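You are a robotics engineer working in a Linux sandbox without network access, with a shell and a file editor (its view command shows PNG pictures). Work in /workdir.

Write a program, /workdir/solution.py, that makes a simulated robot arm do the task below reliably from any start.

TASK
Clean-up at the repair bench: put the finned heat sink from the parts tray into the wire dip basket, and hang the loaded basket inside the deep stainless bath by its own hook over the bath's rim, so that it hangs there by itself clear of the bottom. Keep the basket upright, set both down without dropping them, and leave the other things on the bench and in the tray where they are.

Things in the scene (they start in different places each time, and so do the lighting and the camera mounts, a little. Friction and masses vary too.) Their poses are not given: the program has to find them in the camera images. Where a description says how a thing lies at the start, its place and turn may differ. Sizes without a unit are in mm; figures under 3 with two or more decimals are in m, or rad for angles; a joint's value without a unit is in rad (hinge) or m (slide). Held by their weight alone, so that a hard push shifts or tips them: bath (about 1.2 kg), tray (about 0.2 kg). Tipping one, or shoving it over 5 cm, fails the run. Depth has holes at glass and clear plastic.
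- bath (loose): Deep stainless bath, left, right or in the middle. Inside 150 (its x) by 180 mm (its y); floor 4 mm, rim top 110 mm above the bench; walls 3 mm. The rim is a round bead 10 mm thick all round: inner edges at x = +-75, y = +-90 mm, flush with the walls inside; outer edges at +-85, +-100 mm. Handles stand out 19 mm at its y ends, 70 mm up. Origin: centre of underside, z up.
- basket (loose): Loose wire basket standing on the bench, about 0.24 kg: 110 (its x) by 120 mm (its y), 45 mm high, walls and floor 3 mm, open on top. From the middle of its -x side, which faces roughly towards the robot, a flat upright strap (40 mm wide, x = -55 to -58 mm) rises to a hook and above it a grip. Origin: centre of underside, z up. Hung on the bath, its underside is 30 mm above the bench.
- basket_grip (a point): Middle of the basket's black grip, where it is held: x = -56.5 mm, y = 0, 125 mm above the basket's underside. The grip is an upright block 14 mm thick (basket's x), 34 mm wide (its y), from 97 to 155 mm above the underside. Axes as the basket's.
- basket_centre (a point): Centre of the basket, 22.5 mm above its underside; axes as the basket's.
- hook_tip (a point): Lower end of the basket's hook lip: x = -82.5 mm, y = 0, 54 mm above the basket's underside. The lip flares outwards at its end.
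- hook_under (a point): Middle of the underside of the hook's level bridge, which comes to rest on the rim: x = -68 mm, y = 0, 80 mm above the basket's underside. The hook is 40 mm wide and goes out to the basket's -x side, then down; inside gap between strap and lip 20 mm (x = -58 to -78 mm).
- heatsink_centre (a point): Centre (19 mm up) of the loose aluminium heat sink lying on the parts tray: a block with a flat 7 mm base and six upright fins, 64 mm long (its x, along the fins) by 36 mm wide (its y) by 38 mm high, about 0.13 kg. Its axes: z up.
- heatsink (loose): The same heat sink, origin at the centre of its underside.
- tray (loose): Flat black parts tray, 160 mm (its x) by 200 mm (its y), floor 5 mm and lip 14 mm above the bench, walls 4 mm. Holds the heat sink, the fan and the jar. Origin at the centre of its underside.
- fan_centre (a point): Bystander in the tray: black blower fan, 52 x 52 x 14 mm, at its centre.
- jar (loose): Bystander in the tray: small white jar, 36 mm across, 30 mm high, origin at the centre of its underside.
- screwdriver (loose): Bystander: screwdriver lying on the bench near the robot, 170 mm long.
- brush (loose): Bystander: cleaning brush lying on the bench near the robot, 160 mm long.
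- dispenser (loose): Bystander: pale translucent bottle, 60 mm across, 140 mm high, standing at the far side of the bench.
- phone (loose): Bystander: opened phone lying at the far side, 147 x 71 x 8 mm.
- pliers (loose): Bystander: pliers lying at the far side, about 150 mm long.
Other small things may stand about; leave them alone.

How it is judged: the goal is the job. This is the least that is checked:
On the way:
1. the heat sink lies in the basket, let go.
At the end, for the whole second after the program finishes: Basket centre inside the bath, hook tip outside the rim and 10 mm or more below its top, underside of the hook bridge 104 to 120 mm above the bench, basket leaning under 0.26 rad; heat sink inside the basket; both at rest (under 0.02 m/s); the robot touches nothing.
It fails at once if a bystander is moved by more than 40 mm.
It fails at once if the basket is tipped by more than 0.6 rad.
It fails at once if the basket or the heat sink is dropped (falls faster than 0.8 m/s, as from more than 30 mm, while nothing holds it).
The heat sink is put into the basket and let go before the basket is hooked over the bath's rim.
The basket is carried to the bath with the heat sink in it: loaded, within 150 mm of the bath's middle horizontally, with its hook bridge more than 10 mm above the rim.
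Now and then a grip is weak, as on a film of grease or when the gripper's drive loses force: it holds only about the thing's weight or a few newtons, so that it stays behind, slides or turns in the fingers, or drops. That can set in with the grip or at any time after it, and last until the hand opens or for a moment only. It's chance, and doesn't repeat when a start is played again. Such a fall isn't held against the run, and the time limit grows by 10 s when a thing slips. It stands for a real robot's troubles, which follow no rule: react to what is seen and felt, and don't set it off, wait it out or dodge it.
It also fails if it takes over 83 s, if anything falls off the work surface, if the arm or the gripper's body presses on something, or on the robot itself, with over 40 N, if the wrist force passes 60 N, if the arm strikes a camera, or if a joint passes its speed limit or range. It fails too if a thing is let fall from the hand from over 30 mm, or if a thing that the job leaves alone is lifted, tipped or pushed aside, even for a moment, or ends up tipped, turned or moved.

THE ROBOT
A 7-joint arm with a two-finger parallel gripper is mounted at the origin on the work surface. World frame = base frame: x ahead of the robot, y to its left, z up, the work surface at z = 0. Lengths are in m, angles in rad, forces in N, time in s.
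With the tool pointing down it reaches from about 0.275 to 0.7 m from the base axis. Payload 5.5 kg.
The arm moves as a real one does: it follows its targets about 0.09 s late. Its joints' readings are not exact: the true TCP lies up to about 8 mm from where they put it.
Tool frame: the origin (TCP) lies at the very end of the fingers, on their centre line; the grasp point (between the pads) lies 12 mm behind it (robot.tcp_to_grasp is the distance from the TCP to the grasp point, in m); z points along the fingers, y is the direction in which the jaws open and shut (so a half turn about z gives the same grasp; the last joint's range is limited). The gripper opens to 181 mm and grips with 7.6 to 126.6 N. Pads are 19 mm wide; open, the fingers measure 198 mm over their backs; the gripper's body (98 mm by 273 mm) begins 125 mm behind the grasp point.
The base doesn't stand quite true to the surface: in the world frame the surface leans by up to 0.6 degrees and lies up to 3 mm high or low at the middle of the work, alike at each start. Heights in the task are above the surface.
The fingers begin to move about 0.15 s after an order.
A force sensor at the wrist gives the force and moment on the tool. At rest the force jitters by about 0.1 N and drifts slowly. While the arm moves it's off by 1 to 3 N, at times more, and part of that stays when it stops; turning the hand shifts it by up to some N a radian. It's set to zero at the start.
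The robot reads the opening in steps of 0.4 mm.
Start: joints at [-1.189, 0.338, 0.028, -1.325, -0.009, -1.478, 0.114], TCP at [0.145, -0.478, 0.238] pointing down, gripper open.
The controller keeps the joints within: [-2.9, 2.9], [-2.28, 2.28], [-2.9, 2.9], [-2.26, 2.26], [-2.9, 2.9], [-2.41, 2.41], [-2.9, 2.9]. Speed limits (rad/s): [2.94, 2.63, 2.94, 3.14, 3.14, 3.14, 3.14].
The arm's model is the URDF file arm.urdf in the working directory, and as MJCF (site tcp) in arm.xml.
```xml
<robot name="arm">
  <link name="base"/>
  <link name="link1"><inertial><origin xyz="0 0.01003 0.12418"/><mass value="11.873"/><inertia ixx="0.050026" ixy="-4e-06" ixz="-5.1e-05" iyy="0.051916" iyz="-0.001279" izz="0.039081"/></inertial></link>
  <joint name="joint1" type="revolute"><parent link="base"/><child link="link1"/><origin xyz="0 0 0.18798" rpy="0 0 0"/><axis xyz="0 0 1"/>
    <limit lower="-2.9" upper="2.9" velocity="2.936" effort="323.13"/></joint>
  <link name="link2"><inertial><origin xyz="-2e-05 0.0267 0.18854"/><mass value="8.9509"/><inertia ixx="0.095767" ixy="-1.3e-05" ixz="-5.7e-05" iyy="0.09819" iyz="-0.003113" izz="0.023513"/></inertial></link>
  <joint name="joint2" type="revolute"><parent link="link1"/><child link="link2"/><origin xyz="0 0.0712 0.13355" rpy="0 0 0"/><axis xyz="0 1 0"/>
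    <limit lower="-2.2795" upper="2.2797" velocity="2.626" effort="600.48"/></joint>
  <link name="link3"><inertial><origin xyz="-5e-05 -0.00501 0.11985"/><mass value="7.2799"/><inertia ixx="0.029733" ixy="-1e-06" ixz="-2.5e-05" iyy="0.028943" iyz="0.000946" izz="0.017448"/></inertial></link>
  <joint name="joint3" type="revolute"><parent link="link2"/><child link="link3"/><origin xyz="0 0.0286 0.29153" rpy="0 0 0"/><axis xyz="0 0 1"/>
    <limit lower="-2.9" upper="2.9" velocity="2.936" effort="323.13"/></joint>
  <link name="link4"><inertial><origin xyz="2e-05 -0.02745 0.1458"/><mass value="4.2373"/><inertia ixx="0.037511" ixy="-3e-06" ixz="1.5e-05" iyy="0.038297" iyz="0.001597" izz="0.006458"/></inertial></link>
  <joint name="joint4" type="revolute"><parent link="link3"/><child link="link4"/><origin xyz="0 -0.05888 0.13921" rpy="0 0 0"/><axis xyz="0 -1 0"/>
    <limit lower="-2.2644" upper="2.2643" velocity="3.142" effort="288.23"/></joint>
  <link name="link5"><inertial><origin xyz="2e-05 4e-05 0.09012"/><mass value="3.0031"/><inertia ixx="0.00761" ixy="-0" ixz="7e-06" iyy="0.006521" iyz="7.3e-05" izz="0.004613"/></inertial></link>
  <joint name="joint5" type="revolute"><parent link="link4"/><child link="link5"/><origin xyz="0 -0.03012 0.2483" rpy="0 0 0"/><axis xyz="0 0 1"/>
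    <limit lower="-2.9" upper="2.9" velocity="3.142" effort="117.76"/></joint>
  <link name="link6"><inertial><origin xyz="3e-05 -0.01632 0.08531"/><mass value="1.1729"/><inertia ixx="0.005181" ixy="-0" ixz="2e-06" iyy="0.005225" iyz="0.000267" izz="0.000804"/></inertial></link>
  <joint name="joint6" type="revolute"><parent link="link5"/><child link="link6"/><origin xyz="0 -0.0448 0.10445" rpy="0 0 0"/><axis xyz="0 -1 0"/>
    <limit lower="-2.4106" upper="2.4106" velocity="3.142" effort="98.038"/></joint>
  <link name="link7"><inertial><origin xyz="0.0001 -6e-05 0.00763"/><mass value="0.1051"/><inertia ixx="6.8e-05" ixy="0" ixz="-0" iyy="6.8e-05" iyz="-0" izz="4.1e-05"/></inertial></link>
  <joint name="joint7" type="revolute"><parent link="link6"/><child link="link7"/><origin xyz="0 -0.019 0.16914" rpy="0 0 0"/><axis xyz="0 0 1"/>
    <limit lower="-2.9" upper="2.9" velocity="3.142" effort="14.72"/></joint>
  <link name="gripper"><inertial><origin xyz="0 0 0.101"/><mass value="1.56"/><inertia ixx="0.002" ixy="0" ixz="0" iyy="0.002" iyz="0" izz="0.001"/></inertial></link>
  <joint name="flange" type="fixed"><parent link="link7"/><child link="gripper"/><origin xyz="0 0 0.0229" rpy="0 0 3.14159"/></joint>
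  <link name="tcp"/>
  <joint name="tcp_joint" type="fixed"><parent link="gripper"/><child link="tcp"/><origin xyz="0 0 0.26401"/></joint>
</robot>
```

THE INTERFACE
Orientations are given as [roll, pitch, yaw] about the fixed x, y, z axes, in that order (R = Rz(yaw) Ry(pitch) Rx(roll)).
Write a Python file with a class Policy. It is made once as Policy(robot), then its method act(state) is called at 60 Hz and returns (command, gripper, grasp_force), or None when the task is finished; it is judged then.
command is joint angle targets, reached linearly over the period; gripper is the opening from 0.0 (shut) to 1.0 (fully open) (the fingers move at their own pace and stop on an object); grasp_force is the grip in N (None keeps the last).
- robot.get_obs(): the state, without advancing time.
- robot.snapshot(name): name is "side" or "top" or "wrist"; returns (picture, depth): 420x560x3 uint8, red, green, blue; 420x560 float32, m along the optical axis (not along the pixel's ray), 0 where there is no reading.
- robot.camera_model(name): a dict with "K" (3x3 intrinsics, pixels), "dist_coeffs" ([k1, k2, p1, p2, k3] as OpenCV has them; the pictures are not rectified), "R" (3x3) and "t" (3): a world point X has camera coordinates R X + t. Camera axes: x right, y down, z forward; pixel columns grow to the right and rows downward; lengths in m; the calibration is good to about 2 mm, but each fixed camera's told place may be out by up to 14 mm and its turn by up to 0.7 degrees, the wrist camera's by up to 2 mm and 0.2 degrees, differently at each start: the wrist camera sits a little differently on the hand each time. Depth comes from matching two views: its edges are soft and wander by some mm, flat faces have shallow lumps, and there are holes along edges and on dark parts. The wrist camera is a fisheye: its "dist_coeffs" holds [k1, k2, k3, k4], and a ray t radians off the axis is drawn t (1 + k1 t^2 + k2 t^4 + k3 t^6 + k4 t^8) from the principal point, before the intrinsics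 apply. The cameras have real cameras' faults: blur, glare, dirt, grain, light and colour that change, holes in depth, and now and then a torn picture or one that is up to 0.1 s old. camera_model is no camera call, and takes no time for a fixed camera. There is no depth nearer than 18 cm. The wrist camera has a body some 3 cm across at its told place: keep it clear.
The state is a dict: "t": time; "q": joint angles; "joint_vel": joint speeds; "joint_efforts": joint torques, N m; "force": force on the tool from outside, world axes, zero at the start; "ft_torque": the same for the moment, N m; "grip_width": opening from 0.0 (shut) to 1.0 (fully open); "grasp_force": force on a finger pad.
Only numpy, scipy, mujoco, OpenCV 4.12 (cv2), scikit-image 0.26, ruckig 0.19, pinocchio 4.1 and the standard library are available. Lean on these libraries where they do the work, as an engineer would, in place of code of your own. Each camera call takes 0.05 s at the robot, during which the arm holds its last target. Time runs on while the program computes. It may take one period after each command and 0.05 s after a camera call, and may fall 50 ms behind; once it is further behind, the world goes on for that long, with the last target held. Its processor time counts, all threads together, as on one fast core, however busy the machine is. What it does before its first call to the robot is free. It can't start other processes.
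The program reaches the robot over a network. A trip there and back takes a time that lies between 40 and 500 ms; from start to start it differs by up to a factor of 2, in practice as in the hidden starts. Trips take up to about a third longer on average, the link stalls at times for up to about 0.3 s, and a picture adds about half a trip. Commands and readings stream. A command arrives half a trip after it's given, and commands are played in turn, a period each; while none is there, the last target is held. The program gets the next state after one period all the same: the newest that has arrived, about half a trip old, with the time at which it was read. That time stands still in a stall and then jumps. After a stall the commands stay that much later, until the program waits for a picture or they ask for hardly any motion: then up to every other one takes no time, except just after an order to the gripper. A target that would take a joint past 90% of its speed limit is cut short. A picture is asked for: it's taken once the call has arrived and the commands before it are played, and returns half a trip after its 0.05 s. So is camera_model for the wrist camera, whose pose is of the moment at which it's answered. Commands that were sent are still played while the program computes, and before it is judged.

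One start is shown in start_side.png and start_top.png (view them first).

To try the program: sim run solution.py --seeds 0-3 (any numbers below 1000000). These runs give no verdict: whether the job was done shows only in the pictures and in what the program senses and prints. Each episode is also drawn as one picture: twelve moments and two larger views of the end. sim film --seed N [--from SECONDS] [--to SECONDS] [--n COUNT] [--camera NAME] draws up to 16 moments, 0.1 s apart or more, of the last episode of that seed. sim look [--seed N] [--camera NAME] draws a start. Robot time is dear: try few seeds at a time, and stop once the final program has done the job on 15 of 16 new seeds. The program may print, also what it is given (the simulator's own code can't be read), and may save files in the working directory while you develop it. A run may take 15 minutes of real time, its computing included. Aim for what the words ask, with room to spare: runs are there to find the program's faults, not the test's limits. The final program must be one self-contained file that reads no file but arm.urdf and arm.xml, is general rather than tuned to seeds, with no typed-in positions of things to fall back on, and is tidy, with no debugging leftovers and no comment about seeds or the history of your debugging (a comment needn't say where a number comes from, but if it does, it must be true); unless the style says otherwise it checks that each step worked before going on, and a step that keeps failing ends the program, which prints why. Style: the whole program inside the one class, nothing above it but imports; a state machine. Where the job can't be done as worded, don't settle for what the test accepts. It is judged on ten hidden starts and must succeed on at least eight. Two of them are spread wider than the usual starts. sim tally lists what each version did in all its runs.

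```bash
cd /workdir; ls -la; cat arm.xml; sim --help; nproc
```

View /workdir/start_side.png

View /workdir/start_top.png

```text
total 612
drwxr-xr-x  3 agent agent   4096 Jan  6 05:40 .
drwxr-xr-x 23 root  root    4096 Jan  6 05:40 ..
-rw-r--r--  1 agent agent   3493 Jan  1  1970 arm.urdf
-rw-r--r--  1 agent agent   2426 Jan  1  1970 arm.xml
drwxr-xr-x  2 agent agent   4096 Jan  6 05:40 pics
-rw-r--r--  1 agent agent 272455 Jan  1  1970 start_side.png
-rw-r--r--  1 agent agent 330742 Jan  1  1970 start_top.png
<mujoco model="arm">
  <compiler angle="radian" eulerseq="XYZ"/>
  <worldbody>
    <body name="link1" pos="0 0 0.18798" euler="0 0 0">
      <joint name="joint1" axis="0 0 1" range="-2.9 2.9" armature="12.3"/>
      <inertial pos="0 0.01003 0.12418" mass="11.873" fullinertia="0.050026 0.051916 0.039081 -4e-06 -5.1e-05 -0.001279"/>
      <body name="link2" pos="0 0.0712 0.13355" euler="0 0 0">
        <joint name="joint2" axis="0 1 0" range="-2.2795 2.2797" armature="33.9"/>
        <inertial pos="-2e-05 0.0267 0.18854" mass="8.9509" fullinertia="0.095767 0.09819 0.023513 -1.3e-05 -5.7e-05 -0.003113"/>
        <body name="link3" pos="0 0.0286 0.29153" euler="0 0 0">
          <joint name="joint3" axis="0 0 1" range="-2.9 2.9" armature="11.5"/>
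          <inertial pos="-5e-05 -0.00501 0.11985" mass="7.2799" fullinertia="0.029733 0.028943 0.017448 -1e-06 -2.5e-05 0.000946"/>
          <body name="link4" pos="0 -0.05888 0.13921" euler="0 0 0">
            <joint name="joint4" axis="0 -1 0" range="-2.2644 2.2643" armature="6.8"/>
            <inertial pos="2e-05 -0.02745 0.1458" mass="4.2373" fullinertia="0.037511 0.038297 0.006458 -3e-06 1.5e-05 0.001597"/>
            <body name="link5" pos="0 -0.03012 0.2483" euler="0 0 0">
              <joint name="joint5" axis="0 0 1" range="-2.9 2.9" armature="0.751"/>
              <inertial pos="2e-05 4e-05 0.09012" mass="3.0031" fullinertia="0.00761 0.006521 0.004613 -0 7e-06 7.3e-05"/>
              <body name="link6" pos="0 -0.0448 0.10445" euler="0 0 0">
                <joint name="joint6" axis="0 -1 0" range="-2.4106 2.4106" armature="0.694"/>
                <inertial pos="3e-05 -0.01632 0.08531" mass="1.1729" fullinertia="0.005181 0.005225 0.000804 -0 2e-06 0.000267"/>
                <body name="link7" pos="0 -0.019 0.16914" euler="0 0 0">
                  <joint name="joint7" axis="0 0 1" range="-2.9 2.9" armature="0.0962"/>
                  <inertial pos="0.0001 -6e-05 0.00763" mass="0.1051" fullinertia="6.8e-05 6.8e-05 4.1e-05 0 -0 -0"/>
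                  <body name="gripper" pos="0 0 0.0229" euler="0 0 3.14159">
                    <inertial pos="0 0 0.101" mass="1.56" diaginertia="0.002 0.002 0.001"/>
                    <site name="tcp" pos="0 0 0.26401"/>
                  </body>
                </body>
              </body>
            </body>
          </body>
        </body>
      </body>
    </body>
  </worldbody>
</mujoco>usage: sim [-h] {run,look,film,tally} ...

positional arguments:
  {run,look,film,tally}

options:
  -h, --help            show this help message and exit
4
```

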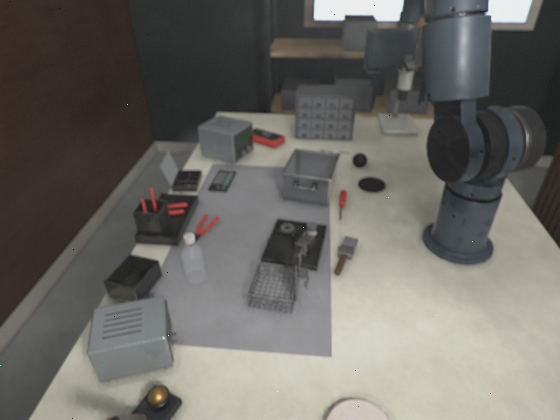

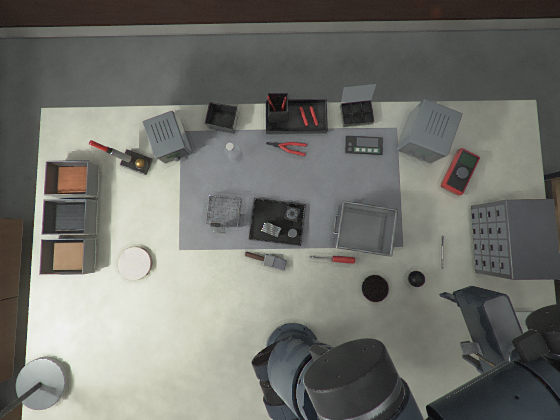

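```bash
cd /workdir; for c in run look film tally; do sim $c --help; done; for s in 1 2 3 4 5 6; do sim look --seed $s --camera top; done; sim look --seed 1 --camera wrist; ls pics; python -c "import matplotlib; print(matplotlib.__version__)"; python --version
```

```text
usage: sim run [-h] [--seeds SEEDS] [--film] program

positional arguments:
  program

options:
  -h, --help     show this help message and exit
  --seeds SEEDS
  --film
usage: sim look [-h] [--seed SEED] [--camera CAMERA]

options:
  -h, --help       show this help message and exit
  --seed SEED
  --camera CAMERA
usage: sim film [-h] [--seed SEED] [--from START] [--to STOP] [--n N]
                [--camera CAMERA]

options:
  -h, --help       show this help message and exit
  --seed SEED
  --from START
  --to STOP
  --n N
  --camera CAMERA
usage: sim tally [-h] [program]

positional arguments:
  program

options:
  -h, --help  show this help message and exit
picture: /workdir/pics/look_1.png
picture: /workdir/pics/look_2.png
picture: /workdir/pics/look_3.png
picture: /workdir/pics/look_4.png
picture: /workdir/pics/look_5.png
picture: /workdir/pics/look_6.png
picture: /workdir/pics/look_7.png
look_1.png
look_2.png
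look_3.png
look_4.png
look_5.png
look_6.png
look_7.png
Python 3.13.15
Traceback (most recent call last):
  File "<string>", line 1, in <module>
    import matplotlib; print(matplotlib.__version__)
    ^^^^^^^^^^^^^^^^^
ModuleNotFoundError: No module named 'matplotlib'
```

```bash
cd /workdir; python -c "
import cv2,numpy as np
I=[cv2.imread(f'pics/look_{i}.png') for i in range(1,8)]
print([i.shape for i in I])
C=[cv2.resize(i[90:330,130:450],None,fx=2,fy=2,interpolation=cv2.INTER_CUBIC) for i in I[:6]]
cv2.imwrite('m.png',np.vstack([np.hstack(C[:3]),np.hstack(C[3:])]))
"
```

View /workdir/m.png

View /workdir/pics/look_7.png

```text
[(420, 560, 3), (420, 560, 3), (420, 560, 3), (420, 560, 3), (420, 560, 3), (420, 560, 3), (420, 560, 3)]
```

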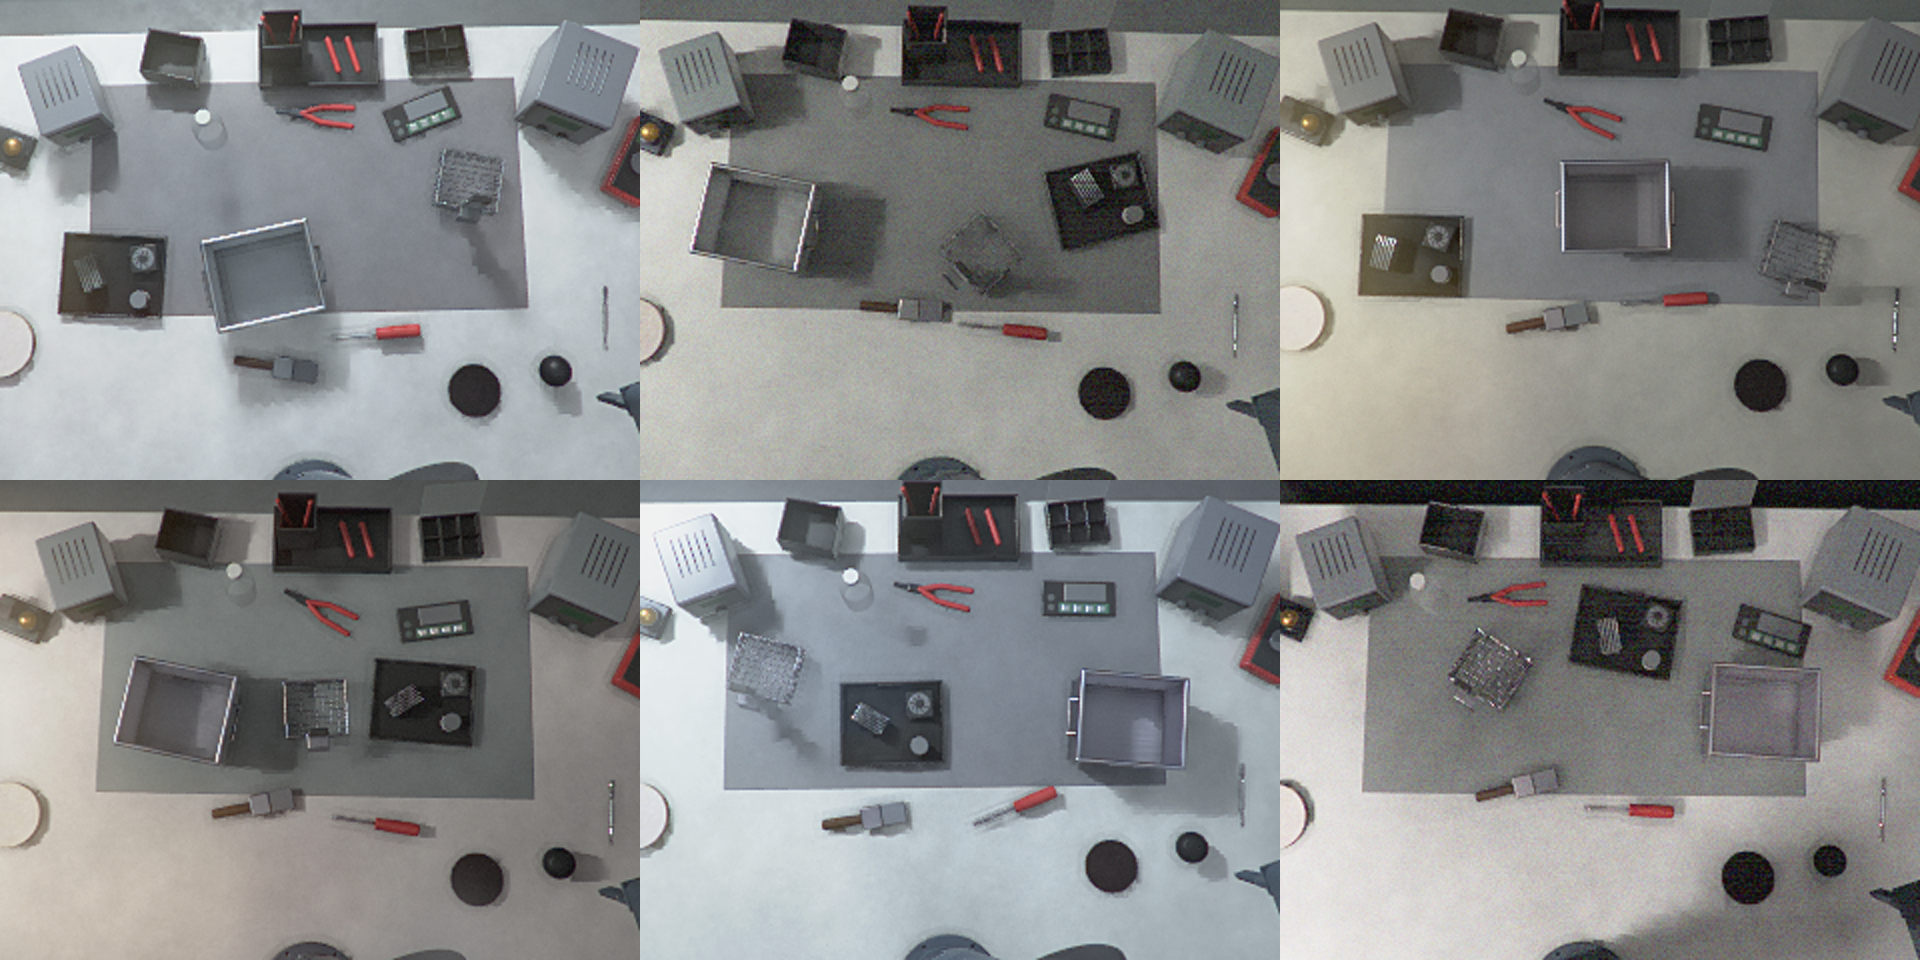

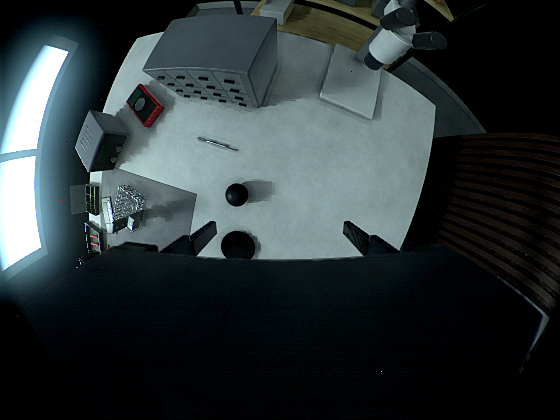

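```bash
cd /workdir; mkdir -p dev data; cat > dev/probe0.py <<'E'
import numpy as np, pickle, time, os
class Policy:
    def __init__(s, robot):
        s.r=robot; s.n=0
    def act(s, st):
        if s.n==0:
            print(st, [a for a in dir(s.r) if not a.startswith('_')], s.r.tcp_to_grasp, os.getcwd())
            D={}
            for c in ('top','side','wrist'):
                D[c]=[s.r.snapshot(c) for _ in range(3)]; print(c, s.r.get_obs()['t'])
                D[c+'_m']=s.r.camera_model(c); print(c, s.r.get_obs()['t'],D[c+'_m'])
            D['st']=st
            pickle.dump(D,open('data/p0.pkl','wb'))
        s.n+=1
        if s.n%5==0: print(s.n, st['t'])
        if s.n>30: return None
        return st['q'],1.0,None
E
sim run dev/probe0.py --seeds 1; ls data
python -c "
import mujoco,numpy as np,pickle
np.set_printoptions(precision=4,suppress=True)
D=pickle.load(open('data/p0.pkl','rb'))
m=mujoco.MjModel.from_xml_path('arm.xml');d=mujoco.MjData(m);d.qpos[:]=D['st']['q'];mujoco.mj_kinematics(m,d)
p=d.site_xpos[0];R=d.site_xmat[0].reshape(3,3);print(p,R)
for c in ('top','side','wrist'):
  M=D[c+'_m'];Rc=np.array(M['R']);C=-Rc.T@M['t'];print(c,C,Rc)
print(R.T@(C-p),R.T@Rc.T)
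"
```

```text
seed 1: ran (4.53 s)
  peaks (forces smoothed over 0.04 s; joint_speed as a share of its limit): {'wrist_N': 0.04, 'joint_speed': 0.0}
  printed:
    {'t': 0.0, 'q': array([-1.18919851,  0.33867585,  0.02808306, -1.32554151, -0.00920161,
           -1.47850013,  0.11409913]), 'joint_vel': array([-1.38967167e-03,  2.23392811e-05,  1.80577138e-03,  1.25695150e-03,
            1.26299043e-03,  1.79395643e-03,  7.41729397e-04]), 'joint_efforts': array([-1.27824191e-01, -7.12327151e+01, -3.32946191e+00,  3.46630511e+01,
           -2.39467183e+00,  3.16663053e-02,  3.27057251e-02]), 'force': array([0., 0., 0.]), 'ft_torque': array([ 0.00218109, -0.00499024,  0.00147641]), 'grasp_force': 0.0, 'grip_width': 0.9997345719973457} ['IKError', 'camera_model', 'get_obs', 'snapshot', 'tcp_to_grasp'] 0.0115 /workdir
    top 0.7417
    top 0.7417 {'K': array([[320.4075 ,   0.     , 281.24125],
           [  0.     , 320.45125, 205.6675 ],
           [  0.     ,   0.     ,   1.     ]]), 'dist_coeffs': array([-0.03299,  0.0374 ,  0.00034, -0.00014, -0.01302]), 'R': array([[-0.01975935, -0.99978602, -0.00612271],
           [-0.99254622,  0.02035211, -0.1201574 ],
           [ 0.1202563 ,  0.00370284, -0.99273597]]), 't': array([0.03687557, 0.51943075, 1.19611057])}
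    side 1.5917
    side 1.5917 {'K': array([[400.67416667,   0.        , 279.5       ],
           [  0.        , 400.67416667, 209.5       ],
           [  0.        ,   0.        ,   1.        ]]), 'dist_coeffs': array([0., 0., 0., 0., 0.]), 'R': array([[-0.99803699, -0.05952336, -0.01947133],
           [-0.01622167,  0.54599731, -0.83762987],
           [ 0.06048984, -0.83566974, -0.54589108]]), 't': array([0.51893948, 0.08091023, 1.21483275])}
    wrist 2.4
    wrist 2.5667 {'K': array([[186.375 ,   0.    , 279.5   ],
           [  0.    , 186.4625, 209.5   ],
           [  0.    ,   0.    ,   1.    ]]), 'dist_coeffs': array([-0.0129, -0.0052,  0.    ,  0.    ]), 'R': array([[-9.56605706e-01, -2.91384930e-01, -5.87907015e-04],
           [-2.84457120e-01,  9.33420804e-01,  2.18654405e-01],
           [-6.31638340e-02,  2.09333286e-01, -9.75802186e-01]]), 't': array([5.21169053e-04, 4.59439382e-01, 5.97788516e-01])}
    5 2.625
    10 2.7083
    15 2.7917
    20 2.875
    25 2.9583
    30 3.0417
seed 1 drawn, picture: /workdir/pics/film_1_1.png
1 run
p0.pkl
[ 0.1452 -0.4781  0.238 ] [[ 0.2906 -0.9568 -0.0002]
 [-0.9568 -0.2906  0.001 ]
 [-0.001  -0.0001 -1.    ]]
top [0.3724 0.0219 1.2501] [[-0.0198 -0.9998 -0.0061]
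 [-0.9925  0.0204 -0.1202]
 [ 0.1203  0.0037 -0.9927]]
side [0.4457 1.0019 0.741 ] [[-0.998  -0.0595 -0.0195]
 [-0.0162  0.546  -0.8376]
 [ 0.0605 -0.8357 -0.5459]]
wrist [ 0.1689 -0.5538  0.4829] [[-0.9566 -0.2914 -0.0006]
 [-0.2845  0.9334  0.2187]
 [-0.0632  0.2093 -0.9758]]
[ 0.0791 -0.0007 -0.2449] [[ 0.0008 -0.976  -0.2177]
 [ 1.      0.0009 -0.0003]
 [ 0.0005 -0.2177  0.976 ]]
```

```bash
cd /workdir; cat > dev/v0.py <<'E'
import numpy as np,pickle,cv2
D=pickle.load(open('data/p0.pkl','rb'))
def pts(M,d,fish):
    u,v=np.meshgrid(np.arange(560.),np.arange(420.));uv=np.stack([u,v],-1).reshape(-1,1,2)
    n=(cv2.fisheye.undistortPoints(uv,M['K'],M['dist_coeffs']) if fish else cv2.undistortPoints(uv,M['K'],M['dist_coeffs'])).reshape(420,560,2)
    P=np.dstack([n,np.ones((420,560))])*d[...,None]
    return (P-M['t'])@M['R']
rows=[]
for c in('top','side','wrist'):
    im,d=D[c][0];P=pts(D[c+'_m'],d,c=='wrist')
    h=cv2.applyColorMap(np.clip((P[...,2]+.02)/.18*255,0,255).astype('u1'),cv2.COLORMAP_TURBO);h[d==0]=0
    rows.append(np.hstack([im[...,::-1],h]))
    if c=='top': rows[-1]=np.hstack([cv2.resize(x[110:320,150:430],None,fx=2,fy=2,interpolation=0) for x in (im[...,::-1],h)])
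cv2.imwrite('m.png',cv2.resize(np.vstack(rows),None,fx=1.4,fy=1.4))
E
python dev/v0.py
```

View /workdir/m.png

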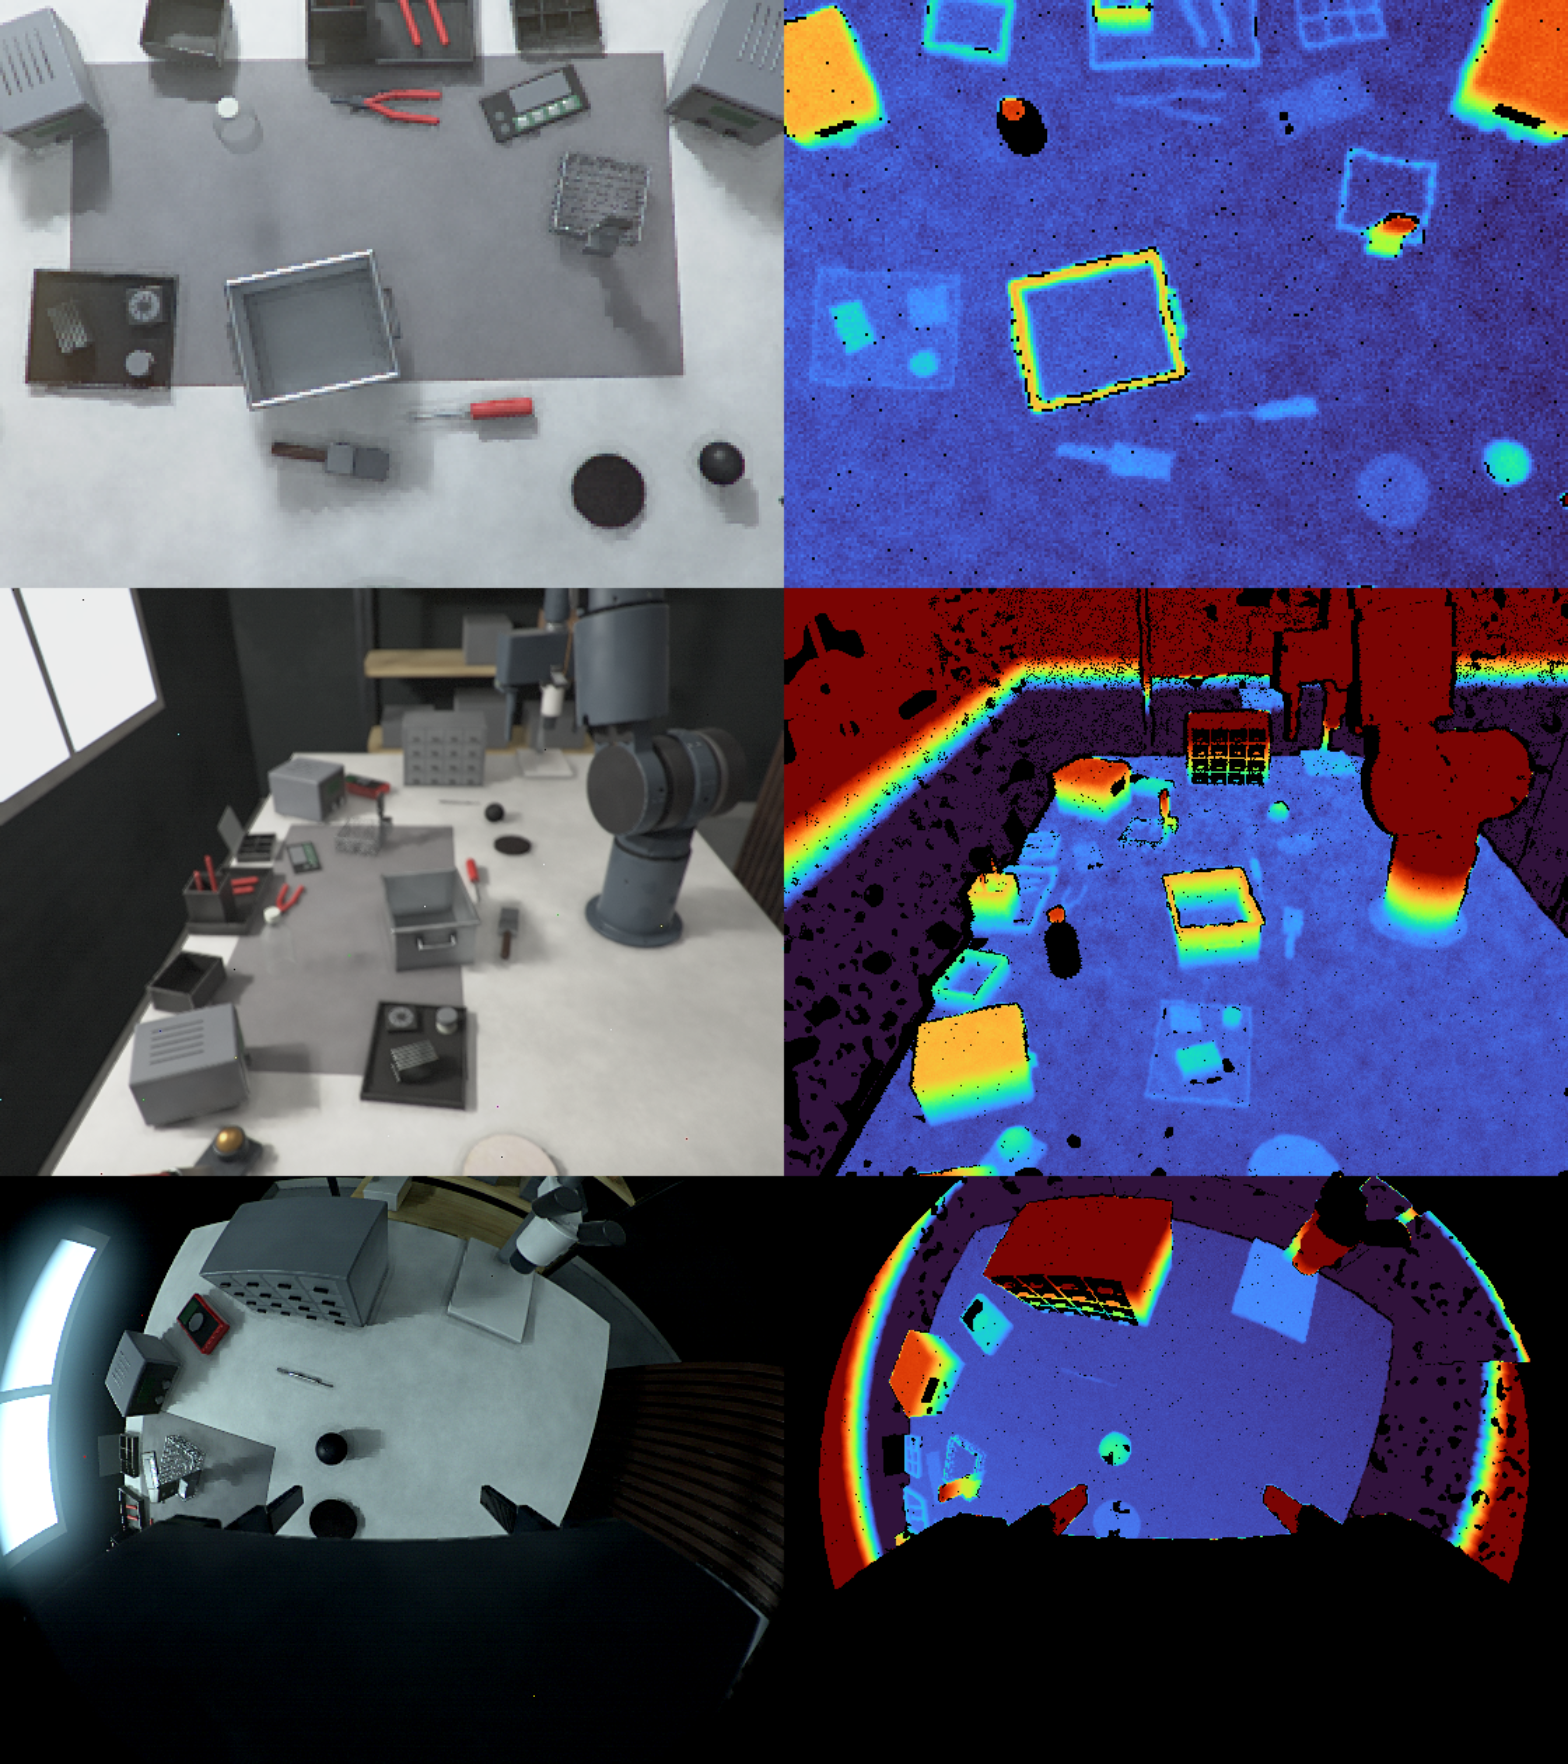

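```bash
cd /workdir; cat > dev/probe1.py <<'E'
import numpy as np, pickle, time, os, cv2, mujoco, ruckig, glob
from scipy.spatial.transform import Rotation
class Policy:
    DT=1/60; CELL=.004
    T={'bath':(np.pi,[(.09,.13,1,(0,0,.083,.098),(0,0,.077,.092)),(.07,1,-1,(0,0,.055,.07),None),(.07,1,-1,(0,0,.11,.125),(0,0,.097,.112))]),
       'basket':(2*np.pi,[(.12,.175,.35,(-.0565,0,.006,.014),None),(.06,.10,.2,(-.073,0,.006,.016),None),(.012,.06,.45,(0,0,.056,.061),(0,0,.051,.056)),(.012,1,-.5,(.005,0,.035,.042),None),(.012,1,-.5,(-.012,0,.092,.085),(-.012,0,.08,.072))]),
       'sink':(np.pi,[(.028,.055,1,(0,0,.03,.016),None),(.025,1,-1,(0,0,.05,.036),(0,0,.038,.024))])}
    def __init__(s, robot):
        s.m=mujoco.MjModel.from_xml_path('arm.xml'); s.d=mujoco.MjData(s.m)
        s.r=robot; s.g=None; s.open=1.; s.log=[]; s.shots=[]
    def fk(s,q):
        s.d.qpos[:]=q; mujoco.mj_kinematics(s.m,s.d); mujoco.mj_comPos(s.m,s.d)
        return s.d.site_xpos[0].copy(), s.d.site_xmat[0].reshape(3,3).copy()
    def ik(s,pose,q,n=3):
        Rd=Rotation.from_euler('xyz',[np.pi,0,pose[3]]).as_matrix(); q=q.copy(); J=np.zeros((6,7))
        for _ in range(n):
            p,R=s.fk(q); mujoco.mj_jacSite(s.m,s.d,J[:3],J[3:],0)
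            e=np.r_[pose[:3]-p,Rotation.from_matrix(Rd@R.T).as_rotvec(),-.02*q[2]]
            A=np.vstack([J,np.eye(7)[2]]); q+=np.linalg.solve(A.T@A+1e-5*np.eye(7),A.T@e)
        return q
    def move(s,goal,v=.35):
        o=ruckig.Ruckig(4,s.DT);i=ruckig.InputParameter(4);out=ruckig.OutputParameter(4)
        i.current_position=list(s.pose);i.target_position=list(goal);i.max_velocity=[v,v,v,1.3];i.max_acceleration=[1,1,1,4];i.max_jerk=[6,6,6,25];i.synchronization=ruckig.Synchronization.Phase
        while True:
            r=o.update(i,out);out.pass_to_input(i);s.pose=np.array(out.new_position);s.q=s.ik(s.pose,s.q);yield
            if r!=ruckig.Result.Working: break
    def cloud(s,name,d,M):
        u,v=np.meshgrid(np.arange(560.),np.arange(420.));uv=np.stack([u,v],-1).reshape(-1,1,2)
        n=(cv2.fisheye.undistortPoints if name=='wrist' else cv2.undistortPoints)(uv,M['K'],M['dist_coeffs']).reshape(-1,2)
        P=(np.c_[n,np.ones(len(n))]*d.reshape(-1,1)-M['t'])@M['R']
        P=P[(d.ravel()>0)&(P[:,0]>.15)&(P[:,0]<.8)&(abs(P[:,1])<.6)]
        A=np.c_[P[:,:2],np.ones(len(P))];c=np.array([0,0,np.percentile(P[:,2],40)])
        for tol in(.02,.008,.004,.003):
            k=abs(P[:,2]-A@c)<tol;c=np.linalg.lstsq(A[k],P[k,2],rcond=None)[0]
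        P[:,2]-=A@c
        return P,c
    def search(s,P,kind):
        o=np.array([.15,-.6]);H=np.full((163,300),-1,'f4');ij=((P[:,:2]-o)/s.CELL).astype(int);np.maximum.at(H,(ij[:,0],ij[:,1]),P[:,2])
        H=np.where(H<-.5,cv2.medianBlur(H,3),H)
        per,parts=s.T[kind];g=np.arange(-40,41)*s.CELL;X,Y=np.meshgrid(g,g,indexing='ij');best=[]
        for a in np.arange(-per/2,per/2,.1):
            x=X*np.cos(a)+Y*np.sin(a);y=-X*np.sin(a)+Y*np.cos(a);S=0
            ins=lambda r:(abs(x-r[0])<=r[2])&(abs(y-r[1])<=r[3])
            for lo,hi,w,r,h in parts:
                k=ins(r)&~ins(h) if h else ins(r)
                S=S+w*cv2.filter2D(((H>lo)&(H<hi)).astype('f4'),-1,k.astype('f4')/k.sum(),borderType=cv2.BORDER_CONSTANT)
            i=np.unravel_index(S.argmax(),S.shape);best.append((S[i],*(o+(np.array(i)+.5)*s.CELL),a))
        return np.array(max(best))
    def shot(s,tag):
        for _ in range(20): yield
        a=[s.r.snapshot('wrist') for _ in range(2)];M=s.r.camera_model('wrist');q=s.r.get_obs()['q']
        p,R=s.fk(q);C=-M['R'].T@M['t'];print(tag,(R.T@(C-p)).round(4),Rotation.from_matrix(R.T@M['R'].T).as_rotvec().round(4),(p-s.pose[:3]).round(4))
        s.shots.append((tag,a,M,q,s.pose.copy()))
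    def run(s):
        s.q=s.st['q'].copy();p,R=s.fk(s.q);s.pose=np.r_[p,np.arctan2(R[1,0],R[0,0])]
        top=[s.r.snapshot('top') for _ in range(2)];M=s.r.camera_model('top');s.shots.append(('top',top,M,s.q,s.pose))
        P,c=s.cloud('top',top[0][1],M);O={k:s.search(P,k) for k in s.T};print(O,c,s.r.get_obs()['t'])
        for k in sorted(O,key=lambda k:O[k][2]):
            _,x,y,a=O[k]
            z={'sink':.09,'basket':.18,'bath':.2}[k]
            for yaw in {'sink':[a],'basket':[a,a+np.pi/2],'bath':[a+np.pi/2]}[k]:
                yield from s.move([*s.pose[:2],.22,s.pose[3]])
                xy=np.array([x,y])-.07*np.array([np.cos(yaw),np.sin(yaw)])
                yield from s.move([*xy,.22,yaw])
                yield from s.move([*xy,z if k!='sink' else .15,yaw])
                yield from s.shot(k)
        pickle.dump((s.shots,s.log,O),open('data/p1_%d.pkl'%len(glob.glob('data/p1_*')),'wb'))
    def act(s, st):
        s.st=st
        if s.g is None: s.g=s.run()
        try: next(s.g)
        except StopIteration: return None
        s.log.append((st,s.pose.copy()))
        return s.q,s.open,None
E
python - <<'E'
import sys,pickle,time;sys.path.insert(0,'dev')
from probe1 import *
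s=Policy(None);D=pickle.load(open('data/p0.pkl','rb'))
P,c=s.cloud('top',D['top'][0][1],D['top_m']);print(c)
for k in s.T:
    t=time.time();print(k,s.search(P,k),time.time()-t)
E
```

```text
[ 0.0025806   0.00843163 -0.00757231]
bath [0.81060606 0.436      0.102      0.22920367] 0.22790908813476562
basket [ 0.77828813  0.616      -0.302      -0.24159265] 0.7363083362579346
sink [0.97478998 0.452      0.438      0.42920367] 0.16739487648010254
```

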